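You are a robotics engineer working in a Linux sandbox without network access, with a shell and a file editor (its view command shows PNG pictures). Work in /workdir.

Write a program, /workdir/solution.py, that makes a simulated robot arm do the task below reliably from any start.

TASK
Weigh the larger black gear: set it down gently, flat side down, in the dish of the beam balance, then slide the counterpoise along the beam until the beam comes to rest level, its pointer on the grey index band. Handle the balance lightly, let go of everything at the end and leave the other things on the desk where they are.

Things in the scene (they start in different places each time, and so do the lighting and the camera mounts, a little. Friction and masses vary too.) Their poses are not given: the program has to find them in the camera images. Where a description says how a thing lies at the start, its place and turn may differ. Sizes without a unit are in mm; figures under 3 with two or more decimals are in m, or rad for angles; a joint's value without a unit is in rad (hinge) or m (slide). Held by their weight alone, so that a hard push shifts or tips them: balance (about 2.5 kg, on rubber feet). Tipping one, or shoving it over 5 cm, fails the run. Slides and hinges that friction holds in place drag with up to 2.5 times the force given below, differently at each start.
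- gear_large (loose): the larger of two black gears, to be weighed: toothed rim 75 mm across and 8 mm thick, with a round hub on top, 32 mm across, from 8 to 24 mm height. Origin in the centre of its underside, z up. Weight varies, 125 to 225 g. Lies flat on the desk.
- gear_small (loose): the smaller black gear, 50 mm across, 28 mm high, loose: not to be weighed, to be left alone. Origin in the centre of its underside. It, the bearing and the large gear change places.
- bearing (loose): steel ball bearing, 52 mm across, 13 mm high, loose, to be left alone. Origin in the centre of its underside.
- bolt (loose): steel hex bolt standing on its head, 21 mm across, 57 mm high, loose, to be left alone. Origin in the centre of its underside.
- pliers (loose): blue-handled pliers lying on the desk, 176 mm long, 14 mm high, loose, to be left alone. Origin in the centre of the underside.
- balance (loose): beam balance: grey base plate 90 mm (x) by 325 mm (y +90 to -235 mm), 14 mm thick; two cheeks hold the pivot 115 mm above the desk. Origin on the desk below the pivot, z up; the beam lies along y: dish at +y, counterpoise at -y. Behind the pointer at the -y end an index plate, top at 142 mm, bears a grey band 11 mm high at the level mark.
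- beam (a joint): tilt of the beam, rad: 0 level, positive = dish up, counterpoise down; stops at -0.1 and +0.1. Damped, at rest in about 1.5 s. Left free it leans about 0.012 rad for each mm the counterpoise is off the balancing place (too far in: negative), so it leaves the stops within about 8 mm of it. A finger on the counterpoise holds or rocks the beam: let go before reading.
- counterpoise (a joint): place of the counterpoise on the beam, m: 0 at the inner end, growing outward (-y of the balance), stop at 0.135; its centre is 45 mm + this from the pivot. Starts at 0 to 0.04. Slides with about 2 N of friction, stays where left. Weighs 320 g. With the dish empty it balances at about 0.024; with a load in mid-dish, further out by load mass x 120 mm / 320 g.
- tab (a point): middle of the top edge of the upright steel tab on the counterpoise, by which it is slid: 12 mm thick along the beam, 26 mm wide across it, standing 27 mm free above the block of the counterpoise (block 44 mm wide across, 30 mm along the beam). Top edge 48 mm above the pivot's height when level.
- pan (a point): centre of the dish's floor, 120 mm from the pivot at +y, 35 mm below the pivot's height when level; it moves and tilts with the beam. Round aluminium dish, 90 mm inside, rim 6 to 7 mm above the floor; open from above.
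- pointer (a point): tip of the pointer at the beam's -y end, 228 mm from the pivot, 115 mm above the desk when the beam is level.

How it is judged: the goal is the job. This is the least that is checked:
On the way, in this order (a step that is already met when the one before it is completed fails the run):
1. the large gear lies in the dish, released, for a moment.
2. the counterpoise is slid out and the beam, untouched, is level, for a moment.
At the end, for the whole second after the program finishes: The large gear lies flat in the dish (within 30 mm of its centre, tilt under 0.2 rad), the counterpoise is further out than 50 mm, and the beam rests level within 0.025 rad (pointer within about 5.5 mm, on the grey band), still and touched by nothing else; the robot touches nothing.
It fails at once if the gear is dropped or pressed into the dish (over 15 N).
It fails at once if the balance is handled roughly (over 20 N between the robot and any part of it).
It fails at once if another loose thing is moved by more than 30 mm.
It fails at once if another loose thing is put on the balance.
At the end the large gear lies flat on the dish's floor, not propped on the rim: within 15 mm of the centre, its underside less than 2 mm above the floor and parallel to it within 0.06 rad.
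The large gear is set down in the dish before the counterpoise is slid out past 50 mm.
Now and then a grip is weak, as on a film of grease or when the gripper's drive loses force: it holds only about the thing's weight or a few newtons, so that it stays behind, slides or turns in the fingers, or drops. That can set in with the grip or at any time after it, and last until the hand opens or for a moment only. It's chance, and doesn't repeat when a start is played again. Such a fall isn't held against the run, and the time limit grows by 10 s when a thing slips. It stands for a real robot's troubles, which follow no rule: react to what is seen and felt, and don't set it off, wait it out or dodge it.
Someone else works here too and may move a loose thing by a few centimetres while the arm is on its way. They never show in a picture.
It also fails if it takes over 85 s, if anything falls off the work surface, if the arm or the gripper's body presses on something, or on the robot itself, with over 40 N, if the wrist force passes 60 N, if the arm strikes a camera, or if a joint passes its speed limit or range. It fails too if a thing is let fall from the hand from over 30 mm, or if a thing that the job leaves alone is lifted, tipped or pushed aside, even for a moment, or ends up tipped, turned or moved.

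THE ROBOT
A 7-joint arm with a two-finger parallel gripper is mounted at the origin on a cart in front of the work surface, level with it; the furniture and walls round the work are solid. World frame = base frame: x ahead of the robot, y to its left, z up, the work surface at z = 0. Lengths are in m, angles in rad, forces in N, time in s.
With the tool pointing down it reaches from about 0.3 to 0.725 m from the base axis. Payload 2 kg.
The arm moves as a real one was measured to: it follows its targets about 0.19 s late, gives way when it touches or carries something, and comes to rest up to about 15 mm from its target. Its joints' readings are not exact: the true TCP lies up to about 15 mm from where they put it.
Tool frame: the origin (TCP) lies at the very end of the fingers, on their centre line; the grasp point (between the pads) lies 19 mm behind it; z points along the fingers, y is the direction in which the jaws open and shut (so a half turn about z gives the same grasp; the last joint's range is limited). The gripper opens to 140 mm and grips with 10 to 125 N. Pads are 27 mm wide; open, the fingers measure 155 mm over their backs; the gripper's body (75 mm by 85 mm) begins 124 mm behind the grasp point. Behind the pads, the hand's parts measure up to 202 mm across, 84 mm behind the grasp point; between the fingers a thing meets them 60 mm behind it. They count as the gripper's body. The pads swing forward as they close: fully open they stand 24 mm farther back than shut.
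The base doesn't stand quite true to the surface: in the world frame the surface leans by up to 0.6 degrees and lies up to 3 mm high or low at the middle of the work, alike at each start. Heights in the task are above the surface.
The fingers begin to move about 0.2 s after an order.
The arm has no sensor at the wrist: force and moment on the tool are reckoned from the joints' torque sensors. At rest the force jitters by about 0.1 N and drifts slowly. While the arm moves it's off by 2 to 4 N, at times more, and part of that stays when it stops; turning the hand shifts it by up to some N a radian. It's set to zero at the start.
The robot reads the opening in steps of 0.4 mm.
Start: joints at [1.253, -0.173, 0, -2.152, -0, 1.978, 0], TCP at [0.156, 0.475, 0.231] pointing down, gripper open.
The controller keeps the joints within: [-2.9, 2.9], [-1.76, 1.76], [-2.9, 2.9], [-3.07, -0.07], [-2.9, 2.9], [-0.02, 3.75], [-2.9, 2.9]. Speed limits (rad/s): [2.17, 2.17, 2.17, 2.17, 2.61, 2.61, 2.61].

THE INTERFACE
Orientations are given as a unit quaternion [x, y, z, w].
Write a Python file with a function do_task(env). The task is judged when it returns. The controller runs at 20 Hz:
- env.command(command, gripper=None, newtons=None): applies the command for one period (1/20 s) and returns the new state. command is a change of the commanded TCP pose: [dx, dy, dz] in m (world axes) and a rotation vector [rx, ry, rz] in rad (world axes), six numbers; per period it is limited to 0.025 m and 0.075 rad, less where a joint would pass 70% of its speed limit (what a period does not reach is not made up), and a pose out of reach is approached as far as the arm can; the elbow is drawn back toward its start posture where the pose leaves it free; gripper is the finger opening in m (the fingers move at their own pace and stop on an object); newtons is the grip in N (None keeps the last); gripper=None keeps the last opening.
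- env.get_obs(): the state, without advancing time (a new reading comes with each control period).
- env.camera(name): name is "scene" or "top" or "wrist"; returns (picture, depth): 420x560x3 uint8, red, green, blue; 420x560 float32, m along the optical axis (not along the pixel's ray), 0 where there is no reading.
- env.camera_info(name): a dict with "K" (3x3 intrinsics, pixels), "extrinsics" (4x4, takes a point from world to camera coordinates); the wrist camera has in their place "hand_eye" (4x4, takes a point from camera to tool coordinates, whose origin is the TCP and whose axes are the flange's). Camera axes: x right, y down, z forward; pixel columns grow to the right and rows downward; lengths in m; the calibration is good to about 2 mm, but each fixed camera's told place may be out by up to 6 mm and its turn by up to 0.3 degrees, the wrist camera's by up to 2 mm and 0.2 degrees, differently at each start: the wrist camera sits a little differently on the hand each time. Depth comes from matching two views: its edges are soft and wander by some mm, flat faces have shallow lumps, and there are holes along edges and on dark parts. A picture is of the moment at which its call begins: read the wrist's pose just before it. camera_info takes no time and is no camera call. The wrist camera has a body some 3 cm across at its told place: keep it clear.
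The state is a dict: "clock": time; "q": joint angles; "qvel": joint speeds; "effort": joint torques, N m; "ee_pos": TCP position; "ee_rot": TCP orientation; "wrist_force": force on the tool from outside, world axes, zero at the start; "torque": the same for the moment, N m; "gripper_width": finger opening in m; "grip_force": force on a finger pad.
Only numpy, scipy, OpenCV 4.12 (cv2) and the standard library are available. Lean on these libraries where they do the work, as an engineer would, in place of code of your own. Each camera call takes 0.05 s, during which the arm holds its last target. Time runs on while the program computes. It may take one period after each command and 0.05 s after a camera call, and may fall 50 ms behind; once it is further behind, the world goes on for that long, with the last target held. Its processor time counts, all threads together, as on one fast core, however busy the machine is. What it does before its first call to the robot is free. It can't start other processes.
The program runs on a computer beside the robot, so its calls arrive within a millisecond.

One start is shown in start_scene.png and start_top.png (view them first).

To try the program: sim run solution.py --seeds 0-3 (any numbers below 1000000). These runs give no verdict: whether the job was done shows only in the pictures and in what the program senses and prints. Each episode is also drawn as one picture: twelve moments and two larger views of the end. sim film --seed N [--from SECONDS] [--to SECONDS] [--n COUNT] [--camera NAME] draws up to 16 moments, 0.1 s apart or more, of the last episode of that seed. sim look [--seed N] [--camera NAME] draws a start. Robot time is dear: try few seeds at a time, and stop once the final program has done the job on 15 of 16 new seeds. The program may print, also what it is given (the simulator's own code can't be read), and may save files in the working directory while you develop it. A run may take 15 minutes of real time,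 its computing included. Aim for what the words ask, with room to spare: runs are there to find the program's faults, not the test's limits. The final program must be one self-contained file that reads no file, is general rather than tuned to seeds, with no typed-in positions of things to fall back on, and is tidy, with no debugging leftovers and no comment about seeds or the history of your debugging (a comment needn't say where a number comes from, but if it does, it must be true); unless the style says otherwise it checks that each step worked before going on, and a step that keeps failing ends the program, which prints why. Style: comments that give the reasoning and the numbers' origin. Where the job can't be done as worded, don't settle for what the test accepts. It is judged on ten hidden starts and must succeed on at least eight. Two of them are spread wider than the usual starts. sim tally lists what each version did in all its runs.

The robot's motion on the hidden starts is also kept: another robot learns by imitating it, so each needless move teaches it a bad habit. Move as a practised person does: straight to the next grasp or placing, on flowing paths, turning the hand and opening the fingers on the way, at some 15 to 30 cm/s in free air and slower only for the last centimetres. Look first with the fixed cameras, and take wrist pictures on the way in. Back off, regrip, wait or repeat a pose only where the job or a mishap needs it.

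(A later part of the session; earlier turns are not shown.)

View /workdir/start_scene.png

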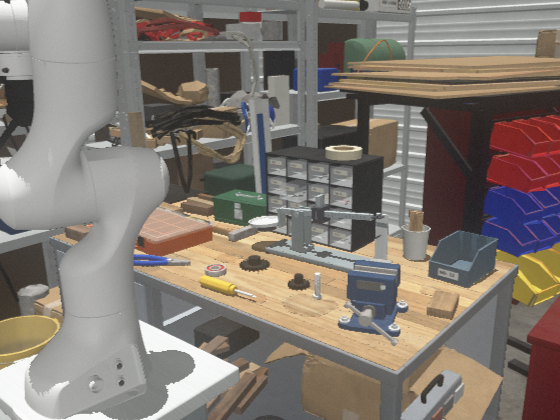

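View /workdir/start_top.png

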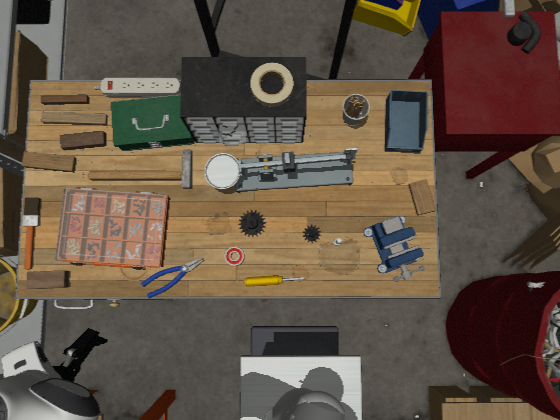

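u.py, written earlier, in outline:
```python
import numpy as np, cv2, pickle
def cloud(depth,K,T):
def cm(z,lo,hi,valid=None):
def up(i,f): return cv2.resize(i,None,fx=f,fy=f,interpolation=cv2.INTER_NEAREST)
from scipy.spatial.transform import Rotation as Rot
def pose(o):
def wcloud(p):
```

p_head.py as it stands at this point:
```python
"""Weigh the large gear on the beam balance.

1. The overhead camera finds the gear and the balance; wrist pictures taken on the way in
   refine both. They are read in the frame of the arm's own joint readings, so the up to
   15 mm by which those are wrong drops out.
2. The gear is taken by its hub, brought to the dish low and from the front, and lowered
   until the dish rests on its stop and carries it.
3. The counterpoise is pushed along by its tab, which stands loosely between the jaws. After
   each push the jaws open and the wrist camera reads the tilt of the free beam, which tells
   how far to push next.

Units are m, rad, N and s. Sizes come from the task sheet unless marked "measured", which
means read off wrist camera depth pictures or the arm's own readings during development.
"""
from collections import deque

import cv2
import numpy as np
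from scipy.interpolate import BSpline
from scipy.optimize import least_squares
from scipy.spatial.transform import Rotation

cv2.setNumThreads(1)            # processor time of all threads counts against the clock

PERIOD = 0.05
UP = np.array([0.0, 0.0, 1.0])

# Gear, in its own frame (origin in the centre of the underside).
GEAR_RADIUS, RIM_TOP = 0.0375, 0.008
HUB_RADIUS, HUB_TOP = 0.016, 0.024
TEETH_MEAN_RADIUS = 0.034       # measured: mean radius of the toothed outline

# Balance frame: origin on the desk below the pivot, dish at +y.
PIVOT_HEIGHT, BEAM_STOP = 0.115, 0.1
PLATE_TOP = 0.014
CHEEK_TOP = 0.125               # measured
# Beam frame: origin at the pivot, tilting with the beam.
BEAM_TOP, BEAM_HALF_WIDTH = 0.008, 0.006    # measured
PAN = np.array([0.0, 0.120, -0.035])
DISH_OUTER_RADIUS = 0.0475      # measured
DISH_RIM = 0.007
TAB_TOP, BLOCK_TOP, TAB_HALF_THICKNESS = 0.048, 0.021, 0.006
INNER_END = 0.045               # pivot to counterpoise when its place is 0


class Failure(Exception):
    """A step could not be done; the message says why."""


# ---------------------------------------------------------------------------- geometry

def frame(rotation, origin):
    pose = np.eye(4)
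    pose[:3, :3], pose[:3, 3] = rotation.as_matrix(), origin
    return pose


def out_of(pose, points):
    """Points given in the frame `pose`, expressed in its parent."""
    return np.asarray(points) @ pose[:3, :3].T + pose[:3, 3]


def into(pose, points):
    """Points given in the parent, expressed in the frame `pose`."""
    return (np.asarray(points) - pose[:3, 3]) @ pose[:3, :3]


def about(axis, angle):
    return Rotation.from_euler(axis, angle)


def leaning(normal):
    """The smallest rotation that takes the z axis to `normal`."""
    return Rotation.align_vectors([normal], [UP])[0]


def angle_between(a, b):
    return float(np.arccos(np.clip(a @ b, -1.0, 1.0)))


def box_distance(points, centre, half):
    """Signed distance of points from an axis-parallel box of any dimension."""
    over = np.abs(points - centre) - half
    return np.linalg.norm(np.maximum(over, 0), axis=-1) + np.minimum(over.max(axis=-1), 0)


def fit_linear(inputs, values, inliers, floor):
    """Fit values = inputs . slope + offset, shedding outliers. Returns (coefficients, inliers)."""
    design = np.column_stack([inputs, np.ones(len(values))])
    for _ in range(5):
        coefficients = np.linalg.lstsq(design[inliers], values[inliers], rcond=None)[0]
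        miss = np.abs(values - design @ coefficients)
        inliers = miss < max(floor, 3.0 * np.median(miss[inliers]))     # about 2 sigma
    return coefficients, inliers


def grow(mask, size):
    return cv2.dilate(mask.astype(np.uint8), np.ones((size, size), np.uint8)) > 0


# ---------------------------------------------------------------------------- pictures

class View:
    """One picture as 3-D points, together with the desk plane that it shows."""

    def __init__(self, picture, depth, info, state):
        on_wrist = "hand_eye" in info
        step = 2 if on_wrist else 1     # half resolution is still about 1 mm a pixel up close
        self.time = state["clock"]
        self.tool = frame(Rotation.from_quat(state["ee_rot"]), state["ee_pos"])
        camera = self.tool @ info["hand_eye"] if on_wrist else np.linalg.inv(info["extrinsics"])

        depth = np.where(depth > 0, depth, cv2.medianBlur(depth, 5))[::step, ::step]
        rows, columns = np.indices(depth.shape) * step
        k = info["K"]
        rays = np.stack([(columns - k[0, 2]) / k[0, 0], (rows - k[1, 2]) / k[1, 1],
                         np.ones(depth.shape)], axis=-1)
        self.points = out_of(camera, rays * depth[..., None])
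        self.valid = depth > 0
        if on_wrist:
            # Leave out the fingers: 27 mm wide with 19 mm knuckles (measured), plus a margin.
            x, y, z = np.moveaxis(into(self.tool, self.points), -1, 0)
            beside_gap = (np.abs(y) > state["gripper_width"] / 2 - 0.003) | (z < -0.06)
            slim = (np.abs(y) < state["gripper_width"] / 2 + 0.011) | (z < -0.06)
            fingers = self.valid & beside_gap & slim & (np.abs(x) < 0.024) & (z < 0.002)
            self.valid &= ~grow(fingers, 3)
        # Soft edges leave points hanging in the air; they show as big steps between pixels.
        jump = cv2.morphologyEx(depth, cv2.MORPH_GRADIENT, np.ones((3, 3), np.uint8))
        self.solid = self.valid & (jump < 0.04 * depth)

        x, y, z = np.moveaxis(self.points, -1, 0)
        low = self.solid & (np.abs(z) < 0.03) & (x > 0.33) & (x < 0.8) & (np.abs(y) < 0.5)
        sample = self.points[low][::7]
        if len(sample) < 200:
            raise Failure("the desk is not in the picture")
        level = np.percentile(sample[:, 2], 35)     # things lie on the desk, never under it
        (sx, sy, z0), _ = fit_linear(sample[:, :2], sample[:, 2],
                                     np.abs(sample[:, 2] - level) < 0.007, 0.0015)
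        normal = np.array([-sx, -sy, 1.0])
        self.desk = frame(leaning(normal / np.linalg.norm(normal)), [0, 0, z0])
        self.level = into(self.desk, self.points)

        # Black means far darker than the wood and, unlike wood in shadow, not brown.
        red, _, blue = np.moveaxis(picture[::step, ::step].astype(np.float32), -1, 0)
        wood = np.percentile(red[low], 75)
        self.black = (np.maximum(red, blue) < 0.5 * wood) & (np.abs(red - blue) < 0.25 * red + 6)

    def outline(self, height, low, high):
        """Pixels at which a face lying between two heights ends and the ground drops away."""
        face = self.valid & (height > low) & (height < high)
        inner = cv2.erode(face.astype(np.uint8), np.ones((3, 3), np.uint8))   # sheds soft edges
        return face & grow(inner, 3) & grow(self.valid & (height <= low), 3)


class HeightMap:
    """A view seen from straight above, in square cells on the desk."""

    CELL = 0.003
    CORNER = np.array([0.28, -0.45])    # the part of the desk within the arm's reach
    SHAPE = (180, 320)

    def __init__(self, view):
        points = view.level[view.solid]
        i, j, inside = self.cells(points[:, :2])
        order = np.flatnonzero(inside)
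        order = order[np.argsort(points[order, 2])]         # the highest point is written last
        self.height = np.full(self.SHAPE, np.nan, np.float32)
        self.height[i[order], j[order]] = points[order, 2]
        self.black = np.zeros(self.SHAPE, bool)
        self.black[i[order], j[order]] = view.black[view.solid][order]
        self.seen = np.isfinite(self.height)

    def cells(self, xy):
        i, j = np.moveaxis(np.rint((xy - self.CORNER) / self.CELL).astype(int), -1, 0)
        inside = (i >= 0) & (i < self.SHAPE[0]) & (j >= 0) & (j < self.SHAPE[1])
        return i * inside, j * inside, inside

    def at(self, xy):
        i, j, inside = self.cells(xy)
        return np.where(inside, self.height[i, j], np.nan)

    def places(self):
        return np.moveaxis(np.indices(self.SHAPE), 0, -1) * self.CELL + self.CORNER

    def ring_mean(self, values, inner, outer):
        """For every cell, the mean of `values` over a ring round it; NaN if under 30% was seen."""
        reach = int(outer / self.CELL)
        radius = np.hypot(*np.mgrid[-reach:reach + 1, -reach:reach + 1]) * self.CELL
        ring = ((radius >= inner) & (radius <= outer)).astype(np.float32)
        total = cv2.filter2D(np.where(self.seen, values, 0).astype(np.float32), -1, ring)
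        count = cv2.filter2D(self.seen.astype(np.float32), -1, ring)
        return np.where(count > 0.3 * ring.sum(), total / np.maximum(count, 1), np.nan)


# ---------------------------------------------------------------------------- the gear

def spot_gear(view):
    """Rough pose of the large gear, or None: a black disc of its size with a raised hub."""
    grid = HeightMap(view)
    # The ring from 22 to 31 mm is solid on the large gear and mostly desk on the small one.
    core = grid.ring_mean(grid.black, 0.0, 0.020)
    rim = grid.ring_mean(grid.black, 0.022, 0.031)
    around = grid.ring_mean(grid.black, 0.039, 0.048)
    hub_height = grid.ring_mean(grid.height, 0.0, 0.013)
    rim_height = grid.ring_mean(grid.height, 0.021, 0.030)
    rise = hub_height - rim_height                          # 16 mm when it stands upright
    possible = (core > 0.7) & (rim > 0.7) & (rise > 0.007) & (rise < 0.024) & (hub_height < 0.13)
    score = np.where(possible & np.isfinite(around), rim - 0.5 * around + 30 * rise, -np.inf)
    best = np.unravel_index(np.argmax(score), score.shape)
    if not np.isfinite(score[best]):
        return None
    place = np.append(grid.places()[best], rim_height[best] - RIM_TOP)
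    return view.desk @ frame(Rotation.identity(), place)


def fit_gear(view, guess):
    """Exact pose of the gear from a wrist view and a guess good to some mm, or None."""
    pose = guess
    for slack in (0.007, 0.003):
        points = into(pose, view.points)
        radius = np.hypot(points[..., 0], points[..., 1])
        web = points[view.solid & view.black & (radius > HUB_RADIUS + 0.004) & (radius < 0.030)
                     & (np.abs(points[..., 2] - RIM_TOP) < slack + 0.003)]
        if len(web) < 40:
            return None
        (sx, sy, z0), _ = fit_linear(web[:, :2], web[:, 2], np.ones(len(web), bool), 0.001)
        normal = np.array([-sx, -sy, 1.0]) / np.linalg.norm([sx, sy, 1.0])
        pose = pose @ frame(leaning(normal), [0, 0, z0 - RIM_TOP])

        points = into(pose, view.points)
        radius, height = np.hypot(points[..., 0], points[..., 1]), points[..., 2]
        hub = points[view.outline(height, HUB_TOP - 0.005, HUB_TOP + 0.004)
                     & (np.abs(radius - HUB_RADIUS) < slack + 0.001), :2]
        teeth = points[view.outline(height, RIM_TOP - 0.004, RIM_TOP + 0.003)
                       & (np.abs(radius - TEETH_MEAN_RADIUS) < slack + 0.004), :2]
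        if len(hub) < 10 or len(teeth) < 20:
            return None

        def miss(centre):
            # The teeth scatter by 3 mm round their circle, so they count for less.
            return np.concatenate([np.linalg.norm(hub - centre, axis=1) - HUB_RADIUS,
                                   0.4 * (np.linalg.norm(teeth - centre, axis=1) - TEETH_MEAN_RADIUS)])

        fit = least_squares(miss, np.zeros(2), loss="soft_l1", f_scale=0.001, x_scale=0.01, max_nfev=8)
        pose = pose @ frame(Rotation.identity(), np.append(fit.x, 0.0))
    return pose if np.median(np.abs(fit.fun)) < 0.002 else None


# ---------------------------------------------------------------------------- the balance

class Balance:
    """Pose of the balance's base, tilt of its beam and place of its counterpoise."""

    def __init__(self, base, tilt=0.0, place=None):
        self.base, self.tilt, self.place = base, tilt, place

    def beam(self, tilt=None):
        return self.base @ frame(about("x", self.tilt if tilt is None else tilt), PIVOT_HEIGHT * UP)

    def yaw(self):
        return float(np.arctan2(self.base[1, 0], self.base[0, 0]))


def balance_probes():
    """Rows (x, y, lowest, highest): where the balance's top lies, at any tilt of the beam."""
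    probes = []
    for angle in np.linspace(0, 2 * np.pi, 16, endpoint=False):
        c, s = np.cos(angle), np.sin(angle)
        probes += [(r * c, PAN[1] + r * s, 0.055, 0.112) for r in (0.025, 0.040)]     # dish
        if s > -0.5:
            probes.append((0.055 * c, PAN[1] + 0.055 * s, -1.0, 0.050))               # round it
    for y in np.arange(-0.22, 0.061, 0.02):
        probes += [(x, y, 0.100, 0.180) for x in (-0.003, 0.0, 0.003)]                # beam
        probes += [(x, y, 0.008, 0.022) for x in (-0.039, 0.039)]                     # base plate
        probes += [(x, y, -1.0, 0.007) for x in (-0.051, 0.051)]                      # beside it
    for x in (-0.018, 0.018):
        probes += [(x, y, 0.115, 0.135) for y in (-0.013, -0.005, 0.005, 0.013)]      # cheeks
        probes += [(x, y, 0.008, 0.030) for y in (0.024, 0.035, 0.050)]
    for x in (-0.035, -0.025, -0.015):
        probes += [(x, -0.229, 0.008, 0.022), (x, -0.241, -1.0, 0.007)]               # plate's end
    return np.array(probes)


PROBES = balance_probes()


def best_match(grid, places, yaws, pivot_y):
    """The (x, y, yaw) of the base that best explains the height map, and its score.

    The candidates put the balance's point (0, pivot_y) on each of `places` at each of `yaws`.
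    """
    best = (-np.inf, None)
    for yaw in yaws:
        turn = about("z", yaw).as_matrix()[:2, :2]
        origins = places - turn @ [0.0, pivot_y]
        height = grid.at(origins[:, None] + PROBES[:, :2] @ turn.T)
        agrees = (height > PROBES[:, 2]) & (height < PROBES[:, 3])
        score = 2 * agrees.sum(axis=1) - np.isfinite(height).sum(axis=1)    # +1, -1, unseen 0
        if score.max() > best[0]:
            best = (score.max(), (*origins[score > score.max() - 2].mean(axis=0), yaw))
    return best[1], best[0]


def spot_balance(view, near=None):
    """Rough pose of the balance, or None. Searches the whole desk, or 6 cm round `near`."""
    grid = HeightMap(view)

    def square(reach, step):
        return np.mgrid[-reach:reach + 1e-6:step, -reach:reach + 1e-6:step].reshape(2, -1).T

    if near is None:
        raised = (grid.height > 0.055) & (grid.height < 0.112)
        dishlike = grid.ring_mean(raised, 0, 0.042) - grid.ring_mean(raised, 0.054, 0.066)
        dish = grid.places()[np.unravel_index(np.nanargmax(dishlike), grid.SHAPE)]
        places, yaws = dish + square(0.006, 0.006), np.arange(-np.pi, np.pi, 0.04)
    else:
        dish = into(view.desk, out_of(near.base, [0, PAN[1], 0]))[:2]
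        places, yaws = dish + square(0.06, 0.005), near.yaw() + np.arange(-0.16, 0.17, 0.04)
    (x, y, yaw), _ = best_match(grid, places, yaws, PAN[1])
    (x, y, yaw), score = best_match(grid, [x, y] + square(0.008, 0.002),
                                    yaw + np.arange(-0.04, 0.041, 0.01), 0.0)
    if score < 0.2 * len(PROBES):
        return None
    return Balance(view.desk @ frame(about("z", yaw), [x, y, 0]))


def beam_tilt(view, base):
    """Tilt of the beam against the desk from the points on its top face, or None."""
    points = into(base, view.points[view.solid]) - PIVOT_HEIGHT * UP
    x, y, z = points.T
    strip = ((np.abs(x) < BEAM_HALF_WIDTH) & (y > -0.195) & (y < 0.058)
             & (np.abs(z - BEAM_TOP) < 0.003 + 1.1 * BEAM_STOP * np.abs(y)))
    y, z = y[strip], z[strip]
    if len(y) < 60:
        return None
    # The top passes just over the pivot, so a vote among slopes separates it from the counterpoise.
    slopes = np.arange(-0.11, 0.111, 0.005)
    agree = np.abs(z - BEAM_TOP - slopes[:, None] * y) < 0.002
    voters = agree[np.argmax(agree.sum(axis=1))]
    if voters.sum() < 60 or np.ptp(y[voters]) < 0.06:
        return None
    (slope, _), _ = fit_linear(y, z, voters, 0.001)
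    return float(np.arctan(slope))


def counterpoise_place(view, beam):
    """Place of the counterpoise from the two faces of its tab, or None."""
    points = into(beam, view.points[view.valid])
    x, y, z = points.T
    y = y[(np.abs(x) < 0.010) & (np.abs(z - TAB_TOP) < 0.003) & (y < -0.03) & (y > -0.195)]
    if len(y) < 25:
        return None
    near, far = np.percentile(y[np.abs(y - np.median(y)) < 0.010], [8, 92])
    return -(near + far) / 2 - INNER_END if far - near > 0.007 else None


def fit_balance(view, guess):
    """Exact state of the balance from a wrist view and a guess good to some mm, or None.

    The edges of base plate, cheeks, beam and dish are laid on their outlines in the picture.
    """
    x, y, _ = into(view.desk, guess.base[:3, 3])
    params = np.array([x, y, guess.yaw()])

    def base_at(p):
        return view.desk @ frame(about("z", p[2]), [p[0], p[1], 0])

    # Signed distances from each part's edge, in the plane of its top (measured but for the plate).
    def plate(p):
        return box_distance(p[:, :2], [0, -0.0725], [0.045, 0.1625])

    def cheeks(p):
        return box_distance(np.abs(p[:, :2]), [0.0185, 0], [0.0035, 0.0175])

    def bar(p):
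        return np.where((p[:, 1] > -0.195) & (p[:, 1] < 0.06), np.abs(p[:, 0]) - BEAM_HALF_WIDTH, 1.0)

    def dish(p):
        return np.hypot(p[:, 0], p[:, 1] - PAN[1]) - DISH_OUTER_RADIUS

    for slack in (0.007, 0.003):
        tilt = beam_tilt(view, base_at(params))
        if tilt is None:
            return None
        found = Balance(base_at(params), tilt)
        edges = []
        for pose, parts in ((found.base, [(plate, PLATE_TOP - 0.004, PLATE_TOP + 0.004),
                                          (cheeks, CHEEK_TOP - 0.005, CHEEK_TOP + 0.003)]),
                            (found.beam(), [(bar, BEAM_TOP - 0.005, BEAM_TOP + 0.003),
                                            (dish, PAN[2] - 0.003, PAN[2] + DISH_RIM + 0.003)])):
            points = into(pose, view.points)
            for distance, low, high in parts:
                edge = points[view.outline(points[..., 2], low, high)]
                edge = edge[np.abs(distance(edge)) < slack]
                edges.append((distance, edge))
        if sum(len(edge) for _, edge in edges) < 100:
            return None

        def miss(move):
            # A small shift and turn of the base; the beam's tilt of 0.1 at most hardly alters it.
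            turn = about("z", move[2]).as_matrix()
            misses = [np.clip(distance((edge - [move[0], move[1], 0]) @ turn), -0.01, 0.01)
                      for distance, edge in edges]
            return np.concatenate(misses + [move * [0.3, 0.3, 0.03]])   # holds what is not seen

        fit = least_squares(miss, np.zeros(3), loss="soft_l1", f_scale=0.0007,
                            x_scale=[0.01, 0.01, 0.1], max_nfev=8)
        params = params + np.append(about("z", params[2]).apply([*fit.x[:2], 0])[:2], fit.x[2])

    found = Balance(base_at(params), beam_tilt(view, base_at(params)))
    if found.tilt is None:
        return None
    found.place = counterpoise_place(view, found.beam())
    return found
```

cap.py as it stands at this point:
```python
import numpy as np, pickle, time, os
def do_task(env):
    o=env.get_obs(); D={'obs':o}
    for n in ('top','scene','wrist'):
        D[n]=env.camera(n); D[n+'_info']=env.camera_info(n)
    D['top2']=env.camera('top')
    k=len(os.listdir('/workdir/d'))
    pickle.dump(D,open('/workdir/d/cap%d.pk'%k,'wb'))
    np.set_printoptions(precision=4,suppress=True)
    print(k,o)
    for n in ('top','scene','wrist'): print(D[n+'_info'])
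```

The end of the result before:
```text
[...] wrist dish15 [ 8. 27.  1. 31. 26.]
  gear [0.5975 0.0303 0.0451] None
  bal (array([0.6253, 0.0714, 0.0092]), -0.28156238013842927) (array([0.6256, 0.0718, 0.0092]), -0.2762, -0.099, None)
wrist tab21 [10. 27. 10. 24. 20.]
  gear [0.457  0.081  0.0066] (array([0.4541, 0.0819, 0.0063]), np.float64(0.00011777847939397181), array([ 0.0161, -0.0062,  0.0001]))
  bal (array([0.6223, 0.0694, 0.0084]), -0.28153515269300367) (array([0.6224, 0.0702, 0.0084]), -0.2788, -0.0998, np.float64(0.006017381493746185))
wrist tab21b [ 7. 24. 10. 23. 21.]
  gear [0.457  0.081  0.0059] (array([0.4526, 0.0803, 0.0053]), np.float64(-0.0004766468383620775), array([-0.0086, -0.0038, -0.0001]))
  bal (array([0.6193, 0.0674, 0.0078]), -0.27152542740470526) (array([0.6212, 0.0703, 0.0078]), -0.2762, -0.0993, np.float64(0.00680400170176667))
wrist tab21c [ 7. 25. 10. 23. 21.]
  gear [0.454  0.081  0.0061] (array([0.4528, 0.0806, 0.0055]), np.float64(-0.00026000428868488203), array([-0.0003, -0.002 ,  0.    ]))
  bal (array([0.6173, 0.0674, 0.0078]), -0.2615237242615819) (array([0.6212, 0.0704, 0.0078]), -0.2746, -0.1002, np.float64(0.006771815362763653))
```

```bash
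cd /workdir; cat > a4.py <<'E'
from u import *
log,pics=pickle.load(open('d/ex1.pk','rb'))
t=np.array([l[0]['clock'] for l in log]);c=np.array([l[1] for l in log]);m=np.array([l[0]['ee_pos'] for l in log])
from scipy.signal import lfilter
k=t<13
for d in (0,1,2,3):
  for a in (.3,.4,.5,.6,.7):
   for n in (1,2):
    y=np.vstack([np.repeat(c[:1],d,0),c])[:len(c)]-c[0]
    for _ in range(n): y=lfilter([a],[1,a-1],y,axis=0)
    e=np.diff(m-y,axis=0)[k[1:]];s=e.std(0)*1000
    if s[2]<.5:print(d,a,n,s)
for l in log[::10]: print('%.2f'%l[0]['clock'],(Rot.from_quat(l[0]['ee_rot'])*Rot.from_quat(l[2]).inv()).as_rotvec().round(3),l[0]['q'].round(2))
print([ (round(l[0]['clock'],2),l[3],round(l[0]['gripper_width'],4)) for l in log[100:116]])
E
python3 a4.py
```

```text
0.15 [ 0. -0.  0.] [ 1.25 -0.17 -0.   -2.15 -0.    1.98  0.  ]
0.65 [-0.002  0.002  0.065] [ 1.24 -0.18 -0.01 -2.16 -0.    1.98  0.  ]
1.15 [-0.019  0.024  0.154] [ 1.14 -0.27 -0.08 -2.28 -0.01  1.98  0.07]
1.65 [-0.008  0.026  0.175] [ 0.91 -0.39 -0.21 -2.45 -0.08  2.04  0.17]
2.15 [0.016 0.012 0.111] [ 0.67 -0.37 -0.32 -2.47 -0.11  2.12  0.23]
2.65 [-0.003  0.009  0.031] [ 0.55 -0.28 -0.34 -2.42 -0.11  2.15  0.25]
3.15 [-0.012  0.008  0.018] [ 0.49 -0.26 -0.29 -2.42 -0.1   2.15  0.25]
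3.70 [-0.014  0.008  0.008] [ 0.45 -0.26 -0.24 -2.42 -0.09  2.15  0.25]
4.20 [-0.013 -0.002 -0.003] [ 0.41 -0.19 -0.21 -2.46 -0.07  2.27  0.25]
4.70 [-0.019  0.013 -0.004] [ 0.38 -0.07 -0.18 -2.51 -0.04  2.43  0.23]
5.20 [-0.018  0.013 -0.004] [ 0.35 -0.07 -0.16 -2.51 -0.04  2.43  0.23]
5.80 [-0.018  0.008 -0.004] [ 0.33 -0.07 -0.13 -2.51 -0.04  2.43  0.23]
6.30 [-0.007 -0.004 -0.005] [ 0.31 -0.23 -0.1  -2.39 -0.04  2.16  0.23]
6.80 [-0.006 -0.018  0.032] [ 0.29 -0.28 -0.09 -2.35 -0.04  2.08  0.23]
7.30 [-0.006 -0.04   0.093] [ 0.29 -0.02 -0.04 -2.05 -0.02  2.08  0.38]
7.80 [-0.009 -0.021  0.026] [ 0.29  0.34 -0.02 -1.61 -0.01  1.97  0.54]
8.30 [-0.01  -0.019  0.017] [ 0.29  0.37 -0.02 -1.56 -0.01  1.95  0.55]
8.95 [-0.009 -0.019  0.017] [ 0.29  0.37 -0.02 -1.56 -0.01  1.95  0.55]
9.45 [-0.017  0.009  0.017] [ 0.29  0.41 -0.02 -1.59 -0.01  1.98  0.55]
9.95 [-0.018  0.011  0.017] [ 0.29  0.42 -0.02 -1.59 -0.01  1.99  0.55]
10.50 [-0.018  0.011  0.017] [ 0.29  0.42 -0.02 -1.59 -0.01  1.99  0.55]
11.00 [-0.009 -0.017  0.016] [ 0.29  0.38 -0.02 -1.52 -0.01  1.91  0.55]
11.50 [-0.011 -0.011 -0.002] [ 0.27  0.36 -0.02 -1.52 -0.01  1.9   0.55]
12.00 [-0.024  0.016 -0.011] [ 0.16  0.24 -0.06 -1.69 -0.01  1.91  0.4 ]
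12.50 [-0.021  0.017 -0.009] [ 0.12  0.19 -0.07 -1.77 -0.01  1.93  0.35]
13.00 [-0.021  0.017 -0.007] [ 0.12  0.19 -0.07 -1.77 -0.01  1.93  0.35]
13.60 [-0.019  0.018 -0.008] [ 0.1   0.18 -0.06 -1.77 -0.01  1.94  0.35]
14.10 [-0.017  0.019 -0.009] [ 0.06  0.16 -0.06 -1.8  -0.01  1.94  0.3 ]
14.60 [-0.015  0.02  -0.009] [ 0.02  0.14 -0.06 -1.83 -0.01  1.95  0.26]
15.10 [-0.014  0.02  -0.009] [ 0.02  0.13 -0.06 -1.84 -0.01  1.95  0.26]
15.70 [-0.014  0.02  -0.009] [ 0.01  0.13 -0.06 -1.84 -0.01  1.95  0.25]
16.20 [-0.013  0.02  -0.009] [ 0.    0.13 -0.05 -1.84 -0.01  1.95  0.25]
16.70 [-0.012  0.02  -0.009] [-0.01  0.13 -0.05 -1.84 -0.01  1.95  0.25]
17.20 [-0.011  0.02  -0.01 ] [-0.02  0.13 -0.04 -1.84 -0.01  1.95  0.25]
17.70 [-0.01  0.02 -0.01] [-0.02  0.13 -0.04 -1.84 -0.01  1.95  0.24]
18.20 [-0.01   0.019 -0.007] [-0.03  0.13 -0.03 -1.84 -0.01  1.95  0.24]
18.70 [-0.009  0.019 -0.004] [-0.03  0.13 -0.03 -1.84 -0.01  1.95  0.24]
19.20 [-0.009  0.019 -0.001] [-0.03  0.13 -0.02 -1.84 -0.01  1.95  0.24]
19.70 [-0.008  0.019  0.002] [-0.03  0.13 -0.02 -1.84 -0.01  1.95  0.24]
20.20 [-0.008  0.019  0.005] [-0.03  0.13 -0.02 -1.84 -0.01  1.95  0.24]
20.70 [-0.008  0.018  0.008] [-0.03  0.13 -0.01 -1.84 -0.01  1.95  0.24]
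21.20 [-0.007  0.018  0.011] [-0.03  0.13 -0.01 -1.84 -0.01  1.95  0.24]
21.70 [-0.007  0.018  0.013] [-0.03  0.13 -0.01 -1.84 -0.01  1.96  0.24]
22.20 [-0.007  0.018  0.014] [-0.03  0.13 -0.01 -1.84 -0.01  1.96  0.24]
[(5.2, None, 0.0598), (5.25, None, 0.0598), (5.3, None, 0.0598), (5.35, None, 0.0598), (5.5, 0.032, 0.0598), (5.55, 0.032, 0.0598), (5.6, 0.032, 0.0598), (5.65, 0.032, 0.0598), (5.7, 0.032, 0.05), (5.75, 0.032, 0.0377), (5.8, 0.032, 0.032), (5.85, 0.032, 0.032), (5.9, 0.032, 0.032), (5.95, 0.032, 0.032), (6.0, 0.032, 0.032), (6.05, 0.032, 0.032)]
```

```bash
cd /workdir; python3 - <<'E'
s=open('p_head.py').read()
s=s.replace('''    def __init__(self, picture, depth, info, state):
        on_wrist = "hand_eye" in info
        step = 2 if on_wrist else 1     # half resolution is still about 1 mm a pixel up close
''','''    def __init__(self, picture, depth, info, state, step):
        on_wrist = "hand_eye" in info
''')
s=s.replace('''    def outline(self''','''    def hide(self, gear):
        """Leave out the gear in the hand, so that it is not taken for the dish."""
        x, y, z = np.moveaxis(into(gear, self.points), -1, 0)
        clear = ~grow(self.valid & (np.hypot(x, y) < GEAR_RADIUS + 0.002) & (z > 0.002), 3)
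        self.valid, self.solid = self.valid & clear, self.solid & clear

    def outline(self''')
s=s.replace('''    possible = (core > 0.7) & (rim > 0.7) & (rise > 0.007) & (rise < 0.024) & (hub_height < 0.13)
''','''    roughness = grid.ring_mean(grid.height ** 2, 0.021, 0.030) - rim_height ** 2
    possible = ((core > 0.7) & (rim > 0.7) & (rise > 0.007) & (rise < 0.024)
                & (roughness < 0.010 ** 2) & (hub_height < 0.13))
''')
s=s.replace('''    return Balance(view.desk @ frame(about("z", yaw), [x, y, 0]))
''','''    found = Balance(view.desk @ frame(about("z", yaw), [x, y, 0]))
    if near is None:
        # The height of the dish's floor gives the beam's tilt roughly.
        points = into(found.base, view.points[view.solid])
        floor = np.median(points[np.hypot(points[:, 0], points[:, 1] - PAN[1]) < 0.03, 2])
        found.tilt = np.clip((floor - PIVOT_HEIGHT - PAN[2]) / PAN[1], -BEAM_STOP, BEAM_STOP)
    return found
''')
open('p_head.py','w').write(s)
E
cat > p_tail.py <<'E'


# ---------------------------------------------------------------------------- the arm

def hand_turn(surface, yaw):
    """Hand pointing straight down onto the xy plane of the frame `surface`, at world yaw `yaw`."""
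    return leaning(surface[:3, 2]) * about("z", yaw) * about("x", np.pi)


class Path:
    """A smooth path through rounded corners. Its end can be moved while it is followed."""

    ACCELERATION = 0.6

    def __init__(self, corners, speed, slow_for=0.0, slow_speed=0.04):
        corners = np.array(corners)
        degree = min(2, len(corners) - 1)
        knots = np.r_[[0] * degree, np.linspace(0, 1, len(corners) - degree + 1), [1] * degree]
        self.points = BSpline(knots, corners, degree)(np.linspace(0, 1, 300))
        steps = np.diff(self.points, axis=0)
        lengths = np.linalg.norm(steps, axis=1) + 1e-9
        self.along = np.r_[0, np.cumsum(lengths)]
        left = self.along[-1] - self.along

        # Speed limit along the path: for bends, for the gentle last stretch, and for braking.
        bend = np.linalg.norm(np.diff(steps / lengths[:, None], axis=0), axis=1) / lengths[1:]
        limit = np.minimum(speed, np.sqrt(self.ACCELERATION / (np.r_[0, bend, 0] + 1e-6)))
        limit = np.minimum(np.maximum(limit, 0.02), 0.012 + left / 0.2)
        limit[left < slow_for] = np.minimum(limit[left < slow_for], slow_speed)
        for i in reversed(range(len(lengths))):
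            limit[i] = min(limit[i], np.sqrt(limit[i + 1] ** 2 + 2 * self.ACCELERATION * lengths[i]))
        self.limit = limit
        self.done, self.speed = 0.0, 0.0
        self.shift, self.wanted_shift = np.zeros(3), np.zeros(3)

    @property
    def left(self):
        return self.along[-1] - self.done

    @property
    def end(self):
        return self.points[-1] + self.wanted_shift

    def move_end(self, end):
        self.wanted_shift = end - self.points[-1]

    def finished(self):
        return self.left < 1e-6 and np.linalg.norm(self.wanted_shift - self.shift) < 0.0005

    def advance(self, seconds):
        """The point to aim at, `seconds` after the last one."""
        for _ in range(max(1, round(seconds / 0.01))):
            pending = self.wanted_shift - self.shift
            size = np.linalg.norm(pending)
            self.shift = self.shift + 0.01 * pending * min(6.0, 0.15 / max(size, 1e-9))
            # Hold back near the end until a sideways correction has been made.
            patience = np.clip(1.3 - 4 * size / max(self.left, 0.01), 0.1, 1.0)
            self.speed = min(self.speed + 0.01 * self.ACCELERATION,
                             patience * np.interp(self.done, self.along, self.limit))
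            self.done = min(self.done + 0.01 * self.speed, self.along[-1])
        return self.shift + [np.interp(self.done, self.along, axis) for axis in self.points.T]


class Arm:
    """Makes the TCP follow an aim, trimming away the arm's friction and sag."""

    LAG = 0.19
    TRIM_RATE = 2.5     # 1/s; with the 0.19 s lag this settles without overshoot

    def __init__(self, env):
        self.env = env
        self.state = env.get_obs()
        self.aim = self.sent = np.array(self.state["ee_pos"])
        self.turn = self.sent_turn = Rotation.from_quat(self.state["ee_rot"])
        self.trim = np.zeros(3)
        self.aims = deque([(self.now, *self.aim)], maxlen=12)
        self.forces = deque([self.state["wrist_force"]], maxlen=12)
        self.opening = self.state["gripper_width"]
        self.newtons = None
        self.last_look = -np.inf

    @property
    def now(self):
        return self.state["clock"]

    @property
    def position(self):
        return np.array(self.state["ee_pos"])

    def step(self, trim=True):
        """One control period toward the present aim, turn and opening."""
        move = self.aim + self.trim - self.sent
        move *= min(1.0, 0.0245 / max(np.linalg.norm(move), 1e-9))      # the controller's limits
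        spin = (self.turn * self.sent_turn.inv()).as_rotvec()
        spin *= min(1.0, 0.074 / max(np.linalg.norm(spin), 1e-9))
        self.sent, self.sent_turn = self.sent + move, Rotation.from_rotvec(spin) * self.sent_turn
        self.state = self.env.command(np.r_[move, spin], gripper=self.opening, newtons=self.newtons)

        self.aims.append((self.now, *(self.sent - self.trim)))
        self.forces.append(self.state["wrist_force"])
        if trim:
            times, *axes = np.array(self.aims).T
            due = np.array([np.interp(self.now - self.LAG, times, axis) for axis in axes])
            error = np.clip(due - self.position, -0.005, 0.005)
            self.trim = np.clip(self.trim + self.TRIM_RATE * PERIOD * error, -0.025, 0.025)

    def hold(self, seconds):
        until = self.now + seconds
        while self.now < until - 1e-6:
            self.step(trim=False)

    def halt(self):
        """Stop where the hand is, rather than run on to the aim that it trails."""
        self.aim = self.position
        self.aims = deque([(self.now, *self.aim)], maxlen=12)
        self.step(trim=False)

    def follow(self, path, turn=None, turned_by=0.8):
        """Generator: follows `path`, yielding each period so that the caller can watch.

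        The hand turns on the way to `turn()`, and is there after the share `turned_by` of it.
        """
        first_turn, then = self.turn, self.now - PERIOD
        while not path.finished():
            # Going by the clock makes up for the periods spent on pictures.
            self.aim, then = path.advance(min(self.now - then, 3 * PERIOD)), self.now
            if turn is not None:
                share = min(1.0, path.done / (turned_by * path.along[-1]))
                spin = (turn() * first_turn.inv()).as_rotvec()
                self.turn = Rotation.from_rotvec(spin * share ** 2 * (3 - 2 * share)) * first_turn
            self.step()
            # Motion alone changes the reckoned force by up to 4 N.
            if np.linalg.norm(self.forces[-1] - self.forces[0]) > 11.0:
                self.halt()
                self.forces = deque([self.state["wrist_force"]], maxlen=12)
                raise Mishap("the hand ran into something")
            yield

    def glide(self, corners, speed, turn=None):
        for _ in self.follow(Path([self.aim, *corners], speed), turn):
            pass

    def settle(self, tolerance, seconds):
        """Wait, for `seconds` at most, until the TCP has caught up with the aim."""
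        until = self.now + seconds
        while np.linalg.norm(self.aim - self.position) > tolerance and self.now < until:
            self.step()

    def look(self, camera="wrist", step=2):
        """A picture; every second pixel of the wrist camera is still about 1 mm up close."""
        state = self.env.get_obs()
        picture, depth = self.env.camera(camera)
        self.state = self.env.get_obs()
        self.last_look = self.now
        return View(picture, depth, self.env.camera_info(camera), state, step)

    def picture_due(self, interval):
        return self.now - self.last_look > interval - 1e-6


# ---------------------------------------------------------------------------- the job

FREE_SPEED = 0.26
OPEN = 0.058            # 13 mm each side of the hub, and wide of the counterpoise's 30 mm block
GRIP_NEWTONS = 40
GRIP_HEIGHT = 0.012     # fingertips 4 mm over the rim, twice the wrist camera's error
CAGE = 0.024            # jaws round the 12 mm tab: one finger pushes, nothing is squeezed
LEAN_PER_METRE = 12.0   # tilt of the free beam per metre that the counterpoise is off
LEVEL_ENOUGH = 0.012    # half of what the grey band allows
# The lightest gear balances at 24 + 125 * 120 / 320 = 71 mm and the beam answers within 8 mm
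# of balance, so the search starts 8 mm beyond that and goes on in steps just under 16 mm.
FIRST_PLACE, SEARCH_STEP = 0.079, 0.015


def grasp_yaw(view, gear, preferred):
    """The hand's yaw, as near `preferred` as can be, that keeps it clear of the gear's neighbours."""
    points = into(gear, view.points[view.solid])
    radius = np.hypot(points[:, 0], points[:, 1])
    points = points[(radius > GEAR_RADIUS + 0.004) & (radius < 0.12) & (points[:, 2] > 0.02)]
    if len(points) < 5:
        return preferred
    # Half sizes of pads, linkage and body at the opening used, and how high above the
    # fingertips each begins (measured). All reach upward, as the hand comes down from above.
    parts = ((0.014, 0.037, 0.0), (0.019, 0.063, 0.068), (0.043, 0.065, 0.140))
    gear_yaw = np.arctan2(gear[1, 0], gear[0, 0])

    def merit(offset):
        local = points @ about("z", preferred + offset - gear_yaw).as_matrix()
        gaps = np.min([box_distance(local, [0, 0, GRIP_HEIGHT + start + 0.5], [x, y, 0.5])
                       for x, y, start in parts], axis=0)
        return min(np.partition(gaps, 4)[4], 0.018) - 0.004 * abs(offset)   # ignores 4 stray points

    return preferred + max(np.arange(-1.5, 1.51, 0.15), key=merit)


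class Job:
    def __init__(self, env):
        self.arm = Arm(env)
        self.gear = None        # pose of the gear where it lies
        self.held = None        # pose of the gear in the tool frame while it is carried
        self.balance = None
        self.overview = None    # latest view that shows the gear's neighbours

    def run(self):
        self.survey()
        for _ in range(5):
            try:
                self.pick_gear()
                self.carry_to_dish()
                self.set_down()
                self.go_to_tab()
                break
            except Mishap as mishap:
                print(f"{self.arm.now:.1f} s: {mishap}")
                self.find_gear_again()
        else:
            raise Failure("the gear is still not in the dish after five tries")
        self.level_beam()
        self.withdraw()

    # ---- looking

    def survey(self):
        for _ in range(3):
            self.overview = self.arm.look("top", step=1)
            self.gear, self.balance = spot_gear(self.overview), spot_balance(self.overview)
            if self.gear is not None and self.balance is not None:
                return
        raise Failure("the overhead camera does not show both the large gear and the balance")

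    def see_gear(self, view):
        """Update the pose of the lying gear, searching the whole view if it has been moved."""
        gear = fit_gear(view, self.gear)
        if gear is None:
            rough = spot_gear(view)
            gear = None if rough is None else fit_gear(view, rough)
        if gear is not None:
            self.gear = gear
        return gear is not None

    def see_balance(self, view, search=False):
        """Update the balance's state; `search` when the pose known may be centimetres off."""
        found = None if search else fit_balance(view, self.balance)
        if found is None:
            rough = spot_balance(view, self.balance)
            found = None if rough is None else fit_balance(view, rough)
        if found is not None:
            self.balance = found
        return found is not None

    def find_gear_again(self):
        """After a mishap: open the hand, rise clear, and look for the gear."""
        arm = self.arm
        arm.halt()
        arm.opening = OPEN
        arm.hold(0.4)
        self.held = None
        upright = hand_turn(self.balance.base, self.balance.yaw())
        for height in (max(arm.aim[2], 0.08), 0.25):
            if height > arm.aim[2] + 0.005:
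                arm.glide([np.append(arm.aim[:2], height)], FREE_SPEED, lambda: upright)
            for _ in range(3):
                arm.hold(0.2)
                before, view = self.gear, arm.look()
                if self.see_gear(view) and np.linalg.norm((self.gear - before)[:3, 3]) < 0.003:
                    self.overview = view    # seen twice at one place, so it has come to rest
                    return
        # It has rolled out of the wrist camera's view: swing aside for the overhead camera.
        arm.glide([about("z", 0.8).apply(arm.aim * [0.8, 0.8, 1.0])], FREE_SPEED)
        arm.settle(0.01, 0.5)
        self.overview = arm.look("top", step=1)
        self.gear = spot_gear(self.overview)
        if self.gear is None:
            raise Failure("the gear is nowhere to be seen lying hub up")

    # ---- the gear

    def pick_gear(self):
        arm = self.arm
        arm.opening, arm.newtons = OPEN, GRIP_NEWTONS
        for _ in range(4):
            if self.reach_for_gear():
                break
        else:
            raise Failure("the gear does not stay in one place")
        # The fingers start 0.2 s after the order, just when the lagging arm has arrived.
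        arm.settle(0.003, 0.6)
        arm.opening = 0.0
        until = arm.now + 1.0
        while arm.now < until and not (arm.state["grip_force"] > 0.5 * GRIP_NEWTONS and self.hub_in_jaws()):
            arm.step(trim=arm.state["gripper_width"] > OPEN - 0.005)
        if not self.hub_in_jaws():
            raise Mishap("the fingers did not close on the hub")
        # Closing has centred the hub between the jaws.
        self.held = np.linalg.inv(frame(Rotation.from_quat(arm.state["ee_rot"]), arm.position)) @ self.gear
        self.held[1, 3] = 0.0

    def hub_in_jaws(self):
        return abs(self.arm.state["gripper_width"] - 2 * HUB_RADIUS) < 0.004

    def reach_for_gear(self):
        """Bring the open fingers round the hub. False if the gear moved and a new path is needed."""
        arm = self.arm
        planned = self.gear
        yaw = grasp_yaw(self.overview, planned, self.balance.yaw())
        goal = out_of(planned, GRIP_HEIGHT * UP)
        distance = np.linalg.norm((goal - arm.aim)[:2])
        # Come down the gear's axis, from high enough to pass over the dish and the bolt.
        above = goal + planned[:3, 2] * np.clip(1.5 * distance, 0.025, 0.15)
        corners = [above, (2 * goal + above) / 3, goal]
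        if arm.aim[2] < above[2] and distance > 0.008:
            corners.insert(0, np.append(arm.aim[:2], above[2]))
        elif arm.aim[2] < above[2]:
            corners = [goal]
        path = Path([arm.aim, *corners], FREE_SPEED)
        seen = False
        for _ in arm.follow(path, lambda: hand_turn(self.gear, yaw), turned_by=0.75):
            if 0.006 < path.left < 0.25 and arm.picture_due(0.2):
                view = arm.look()
                if self.see_gear(view):
                    seen = True
                    goal = out_of(self.gear, GRIP_HEIGHT * UP)
                    jump = np.linalg.norm(goal - path.end)
                    if jump > 0.012:
                        self.overview = view
                        if path.left < 0.05:
                            return False
                    path.move_end(goal)
                elif not seen and path.left < 0.06:
                    raise Mishap("the wrist camera does not show the gear")
        return True

    def dish_pose(self):
        """Hand turn and TCP place that lay the held gear on the dish with the beam on its stop."""
        dish = self.balance.beam(-BEAM_STOP)
        turn = hand_turn(dish, self.balance.yaw())
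        turn = Rotation.align_vectors([dish[:3, 2]], [turn.apply(self.held[:3, 2])])[0] * turn
        return turn, out_of(dish, PAN) - turn.apply(self.held[:3, 3])

    def carry_path(self):
        """Corners for the gear's underside, in the balance's frame, from where it lies to the dish."""
        base = self.balance.base
        start = into(base, self.gear[:3, 3])
        dish_now = into(base, out_of(self.balance.beam(), PAN))
        seat = into(base, out_of(self.balance.beam(-BEAM_STOP), PAN))
        # Just over the rim, whose high side is 5 mm up, for a drawer may stand out above the
        # dish; and 4 mm outward, for the dish's hanger stands only 9 mm from the gear's place.
        over = dish_now + [0, 0.004, DISH_RIM + 0.005 + 0.018]
        landing = [over, (dish_now + seat) / 2 * [1, 1, 0] + [0, 0, dish_now[2] + 0.005], seat + FEEL * UP]
        from_dish = np.linalg.norm((start - over)[:2])
        if start[2] > 0.05:                     # it lies badly in the dish
            return [np.append(start[:2], over[2]), *landing]

        # Rise clear of the desk's things, 20 mm wide of the dish and of the counterpoise.
        top = np.append(over[:2] + (start - over)[:2] * max(1.0, 0.105 / from_dish), over[2] + 0.005)
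        corners = [start + 0.045 * UP, top]
        if start[1] < over[1] - 0.02:           # swing round the hanger and come from the front
            side = np.sign(start[0])
            top[0] = side * max(abs(top[0]), 0.085)
            corners.append(np.array([side * 0.075, over[1], over[2] + 0.003]))
        return corners + landing

    def carry_to_dish(self):
        arm = self.arm
        corners = out_of(self.balance.base, self.carry_path()) + GRIP_HEIGHT * UP
        landing = DISH_RIM + PAN[1] * (self.balance.tilt + BEAM_STOP)
        path = Path([arm.aim, *corners], 0.22, slow_for=landing)
        lifted_from, seen, unseen_in_hand = arm.position, False, 0
        for _ in arm.follow(path, lambda: self.dish_pose()[0]):
            if not self.hub_in_jaws():
                raise Mishap("the gear slipped out of the fingers")
            if path.left < 0.008 or not arm.picture_due(0.2):
                continue
            view = arm.look()
            gear = fit_gear(view, view.tool @ self.held)
            unseen_in_hand = unseen_in_hand + 1 if gear is None else 0
            if unseen_in_hand > 1:
                raise Mishap("the gear is no longer seen in the hand")
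            if gear is not None:
                self.gear, self.held = gear, np.linalg.inv(view.tool) @ gear
            view.hide(view.tool @ self.held)
            if path.left < 0.2 and self.see_balance(view, search=not seen):
                seen = True
                path.move_end(self.dish_pose()[1] + FEEL * self.balance.base[:3, 2])
            if not seen and path.left < 0.07:
                raise Failure("the wrist camera does not show the balance")

    def set_down(self):
        """Lower the last millimetres until the dish is felt to carry the gear, and let go."""
        arm = self.arm
        seat = arm.aim[2] - FEEL
        free = None
        while arm.aim[2] > seat - 0.004:
            arm.aim = arm.aim - 0.008 * PERIOD * UP
            arm.step()
            lift = arm.state["wrist_force"][2]
            if arm.position[2] > seat + 0.002 or free is None:
                free = np.mean(list(arm.forces)[-4:], axis=0)[2]
            elif lift - free > 2.0:
                break
        arm.opening = OPEN
        arm.halt()
        until = arm.now + 1.0
        while arm.state["gripper_width"] < OPEN - 0.015:
            if arm.now > until:
                raise Failure("the fingers do not open")
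            arm.step(trim=False)
        self.gear, self.held = self.balance.beam(-BEAM_STOP) @ frame(Rotation.identity(), PAN), None

    def gear_lies_flat(self):
        pan = self.balance.beam() @ frame(Rotation.identity(), PAN)
        x, y, z = into(pan, self.gear[:3, 3])
        return np.hypot(x, y) < 0.011 and z < 0.0025 and angle_between(pan[:3, 2], self.gear[:3, 2]) < 0.05

    # ---- the counterpoise

    def tab_point(self, place, tilt):
        """In the balance's frame: the tab's middle, 6 mm over the outer ledge of its block."""
        point = about("x", tilt).apply([0, -(INNER_END + place), BLOCK_TOP + 0.016])
        return point + (PIVOT_HEIGHT - 0.010 - 0.015 * min(tilt, 0.0)) * UP

    def go_to_tab(self):
        """Rise out of the dish, check the gear on the way, and come down astride the tab."""
        arm = self.arm
        base = self.balance.base
        start = into(base, arm.aim)

        def goal(place):
            point = self.tab_point(place, -BEAM_STOP)
            point[2] = self.tab_point(FIRST_PLACE, -BEAM_STOP)[2]   # one height for the whole push
            return point

        tab = goal(0.02)                    # the middle of where it may start
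        clear = 0.205                       # the tab's top is at 172 mm at most
        corners = [start + [0, 0.005, 0.05], [0, start[1] - 0.02, clear - 0.02], [0, tab[1], clear + 0.005], tab]
        path = Path([arm.aim, *out_of(base, corners)], 0.22)
        verdicts, tab_seen = [], False
        upright = hand_turn(base, self.balance.yaw())
        for _ in arm.follow(path, lambda: upright):
            if path.done < 0.02 or path.left < 0.008 or not arm.picture_due(0.2):
                continue
            view = arm.look()
            if not self.see_balance(view):
                continue
            y = into(self.balance.base, view.tool[:3, 3])[1]
            if y > 0.05 and True not in verdicts:
                verdicts.append(self.see_gear(view) and self.gear_lies_flat())
            elif True not in verdicts:
                raise Mishap("the gear does not lie flat in the dish")
            if y < 0.05 and self.balance.place is not None:
                tab_seen = True
                path.move_end(out_of(self.balance.base, goal(self.balance.place)))
            if not tab_seen and path.left < 0.04:
                raise Failure("the wrist camera does not show the counterpoise")
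        if self.balance.place is None:
            self.read_counterpoise()

    def read_counterpoise(self):
        for _ in range(3):
            if self.see_balance(self.arm.look(step=1)) and self.balance.place is not None:
                return
        raise Failure("the wrist camera does not show the counterpoise")

    def push(self, target, exact):
        """Slide the counterpoise to `target`: the arm does the travel, the jaws an exact finish."""
        arm, place, tilt = self.arm, self.balance.place, self.balance.tilt
        outward = np.sign(target - place)
        here = into(self.balance.base, arm.aim)
        lowest = self.tab_point(place, tilt)[2]
        height = np.clip(here[2], lowest - 0.001, lowest + 0.008)       # 13 mm or more of the tab
        if abs(height - here[2]) > 0.002:
            arm.glide([out_of(self.balance.base, [0, here[1], height])], 0.1)

        # The finger's friction carries the tab along at one height, so the tilt shrinks as it goes out.
        end = self.tab_point(target, tilt * (INNER_END + place) / (INNER_END + target))
        end[1] -= outward * (CAGE / 2 - TAB_HALF_THICKNESS)
        end[2] = max(height, self.tab_point(target, -BEAM_STOP)[2] * (not exact), 0.146)
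        gap = CAGE + 0.008 if exact else CAGE
        arm.newtons = 10
        for _ in arm.follow(Path([arm.aim, out_of(self.balance.base, end)], 0.06)):
            arm.opening = max(gap, arm.opening - 0.005)
        arm.settle(0.0015, 0.4)
        if not exact:
            while arm.opening > gap:
                arm.opening = max(gap, arm.opening - 0.005)
                arm.step()
            return
        until = arm.now + 3.0
        beam = self.balance
        while arm.now < until and arm.state["gripper_width"] > 0.016:
            width = arm.state["gripper_width"]
            view = arm.look(step=1)
            tilt = beam_tilt(view, beam.base)
            now = None if tilt is None else counterpoise_place(view, beam.beam(tilt))
            if now is not None:
                short = outward * (target - now)
                if short < 0.0003:
                    break
                wanted = min(width - 2 * short, gap)
                arm.opening = float(np.clip(wanted, max(0.015, arm.opening - 0.008), arm.opening))
            arm.step(trim=False)

    def read_beam(self):
        """Let go of the tab and return the tilt at which the free beam comes to rest."""
        arm = self.arm
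        arm.opening = OPEN
        arm.hold(0.3)
        readings, begun = [], arm.now
        while arm.now < begun + 5.0:
            if self.see_balance(arm.look()):
                readings.append((arm.now, self.balance.tilt))
            if arm.now > begun + 2.0:
                self.read_counterpoise()
                return self.balance.tilt
            arm.hold(0.05)
        raise Failure("the beam does not come to rest")

    def level_beam(self):
        target, exact = FIRST_PLACE, False
        for _ in range(8):
            self.push(target, exact)
            tilt = self.read_beam()
            place = self.balance.place
            print(f"{self.arm.now:.1f} s: counterpoise at {place * 1000:.1f} mm (aimed {target * 1000:.1f}), beam at {tilt:+.3f} rad")
            if abs(tilt) < LEVEL_ENOUGH:
                return
            exact = abs(tilt) < BEAM_STOP - 0.005
            target = place - (tilt / LEAN_PER_METRE if exact else np.sign(tilt) * SEARCH_STEP)
            if not 0.05 < target < 0.135:
                raise Failure("the beam does not balance anywhere the gear's weight allows")
        raise Failure("the beam is still not level after eight pushes")

    def withdraw(self):
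        arm = self.arm
        arm.glide([arm.aim + 0.05 * UP], 0.2)
        arm.settle(0.005, 0.3)
        if not self.see_balance(arm.look()) or abs(self.balance.tilt) > 0.02:
            raise Failure("the beam did not stay level when the hand left")
        print(f"Done at {arm.now:.1f} s: beam at {self.balance.tilt:+.3f} rad")


FEEL = 0.003


class Mishap(Failure):
    """Something went wrong that another try may mend."""


def do_task(env):
    try:
        Job(env).run()
    except Failure as failure:
        print(f"Stopped: {failure}")
E
cat > rec.py <<'E'


_do_task = do_task
def do_task(env):
    import pickle, os, traceback
    log=[];pics=[]
    class Rec:
        def get_obs(s): return env.get_obs()
        def camera_info(s,n): return env.camera_info(n)
        def camera(s,n):
            o=env.get_obs(); im,d=env.camera(n); pics.append(dict(n=n,obs=o,im=im,d=d,info=env.camera_info(n))); return im,d
        def command(s,c,gripper=None,newtons=None):
            o=env.command(c,gripper=gripper,newtons=newtons); a=J[0].arm
            log.append(dict(o=o,aim=a.aim.copy(),trim=a.trim.copy(),g=gripper,ph=ph[0])); return o
    J=[];ph=[''];ev=[]
    oi=Job.__init__
    def init(s,e): oi(s,e); J[:]=[s]
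    Job.__init__=init
    def wrap(n):
        f=getattr(Job,n)
        def g(s,*a,**k):
            ph[0]=n; return f(s,*a,**k)
        setattr(Job,n,g)
    for n in 'survey pick_gear carry_to_dish set_down go_to_tab find_gear_again push read_beam withdraw'.split(): wrap(n)
    def tap(n):
        f=globals()[n]
        def g(v,*a):
            r=f(v,*a); ev.append((v.time,ph[0],n,dict(vars(r)) if isinstance(r,Balance) else r,v.tool)); return r
        globals()[n]=g
    for n in 'fit_gear fit_balance spot_gear spot_balance counterpoise_place'.split(): tap(n)
    try: _do_task(Rec())
    except Exception: traceback.print_exc(file=__import__('sys').stdout)
    k=len(os.listdir('/workdir/d')); pickle.dump((log,pics,ev),open('/workdir/d/r%d.pk'%k,'wb')); print('log',k)
E
cat > mk.sh <<'E'
cat p_head.py p_tail.py > solution.py; cat solution.py rec.py > dev.py
E
cat > show.py <<'E'
from u import *
import sys
log,pics,ev=pickle.load(open('d/r%s.pk'%sys.argv[1],'rb'))
t0,t1=(float(sys.argv[2]),float(sys.argv[3])) if len(sys.argv)>3 else (0,99)
st=int(sys.argv[4]) if len(sys.argv)>4 else 1
L=[]
f=lambda a,n=1:' '.join('%7.*f'%(n,x) for x in a)
for l in (log[::st] if st else []):
    o=l['o'];L.append((o['clock'],'%-6s pos%s err%s trim%s F%s w %.1f/%.1f gf %.1f'%(l['ph'][:6],f(o['ee_pos']*1e3),f((o['ee_pos']-l['aim'])*1e3),f(l['trim']*1e3),f(o['wrist_force']),o['gripper_width']*1e3,l['g']*1e3,o['grip_force'])))
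for t,ph,n,r,T in ev:
    if r is None: s='None'
    elif isinstance(r,dict): s=f(r['base'][:3,3]*1e3)+' yaw %.3f tilt %.4f place %s'%(np.arctan2(r['base'][1,0],r['base'][0,0]),r['tilt'],r['place'] and round(r['place']*1e3,1))
    elif np.ndim(r)==0:
        if ph!='push': continue
        s='%.2f'%(r*1e3)
    else: H=np.linalg.inv(T)@r;s=f(r[:3,3]*1e3)+' n'+f(r[:2,2],3)+' tool'+f(H[:3,3]*1e3)+f(H[:2,2],3)
    L.append((t+.001,'   >> %s %s %s'%(ph[:6],n,s)))
for t,s in sorted(L,key=lambda x:x[0]):
    if t0<=t<=t1: print('%.2f'%t,s)
E
sh mk.sh; sim run dev.py --seeds 0
```

```text
seed 0: ran (6.88 s, 0.33 s of it while the program computed)
  peaks (forces smoothed over 0.04 s; joint_speed as a share of its limit): {'wrist_N': 6.38, 'joint_speed': 0.42}
  printed:
    Stopped: the wrist camera does not show the balance
    log 2
seed 0 drawn, picture: /workdir/pics/film_3_0.png
1 run
```

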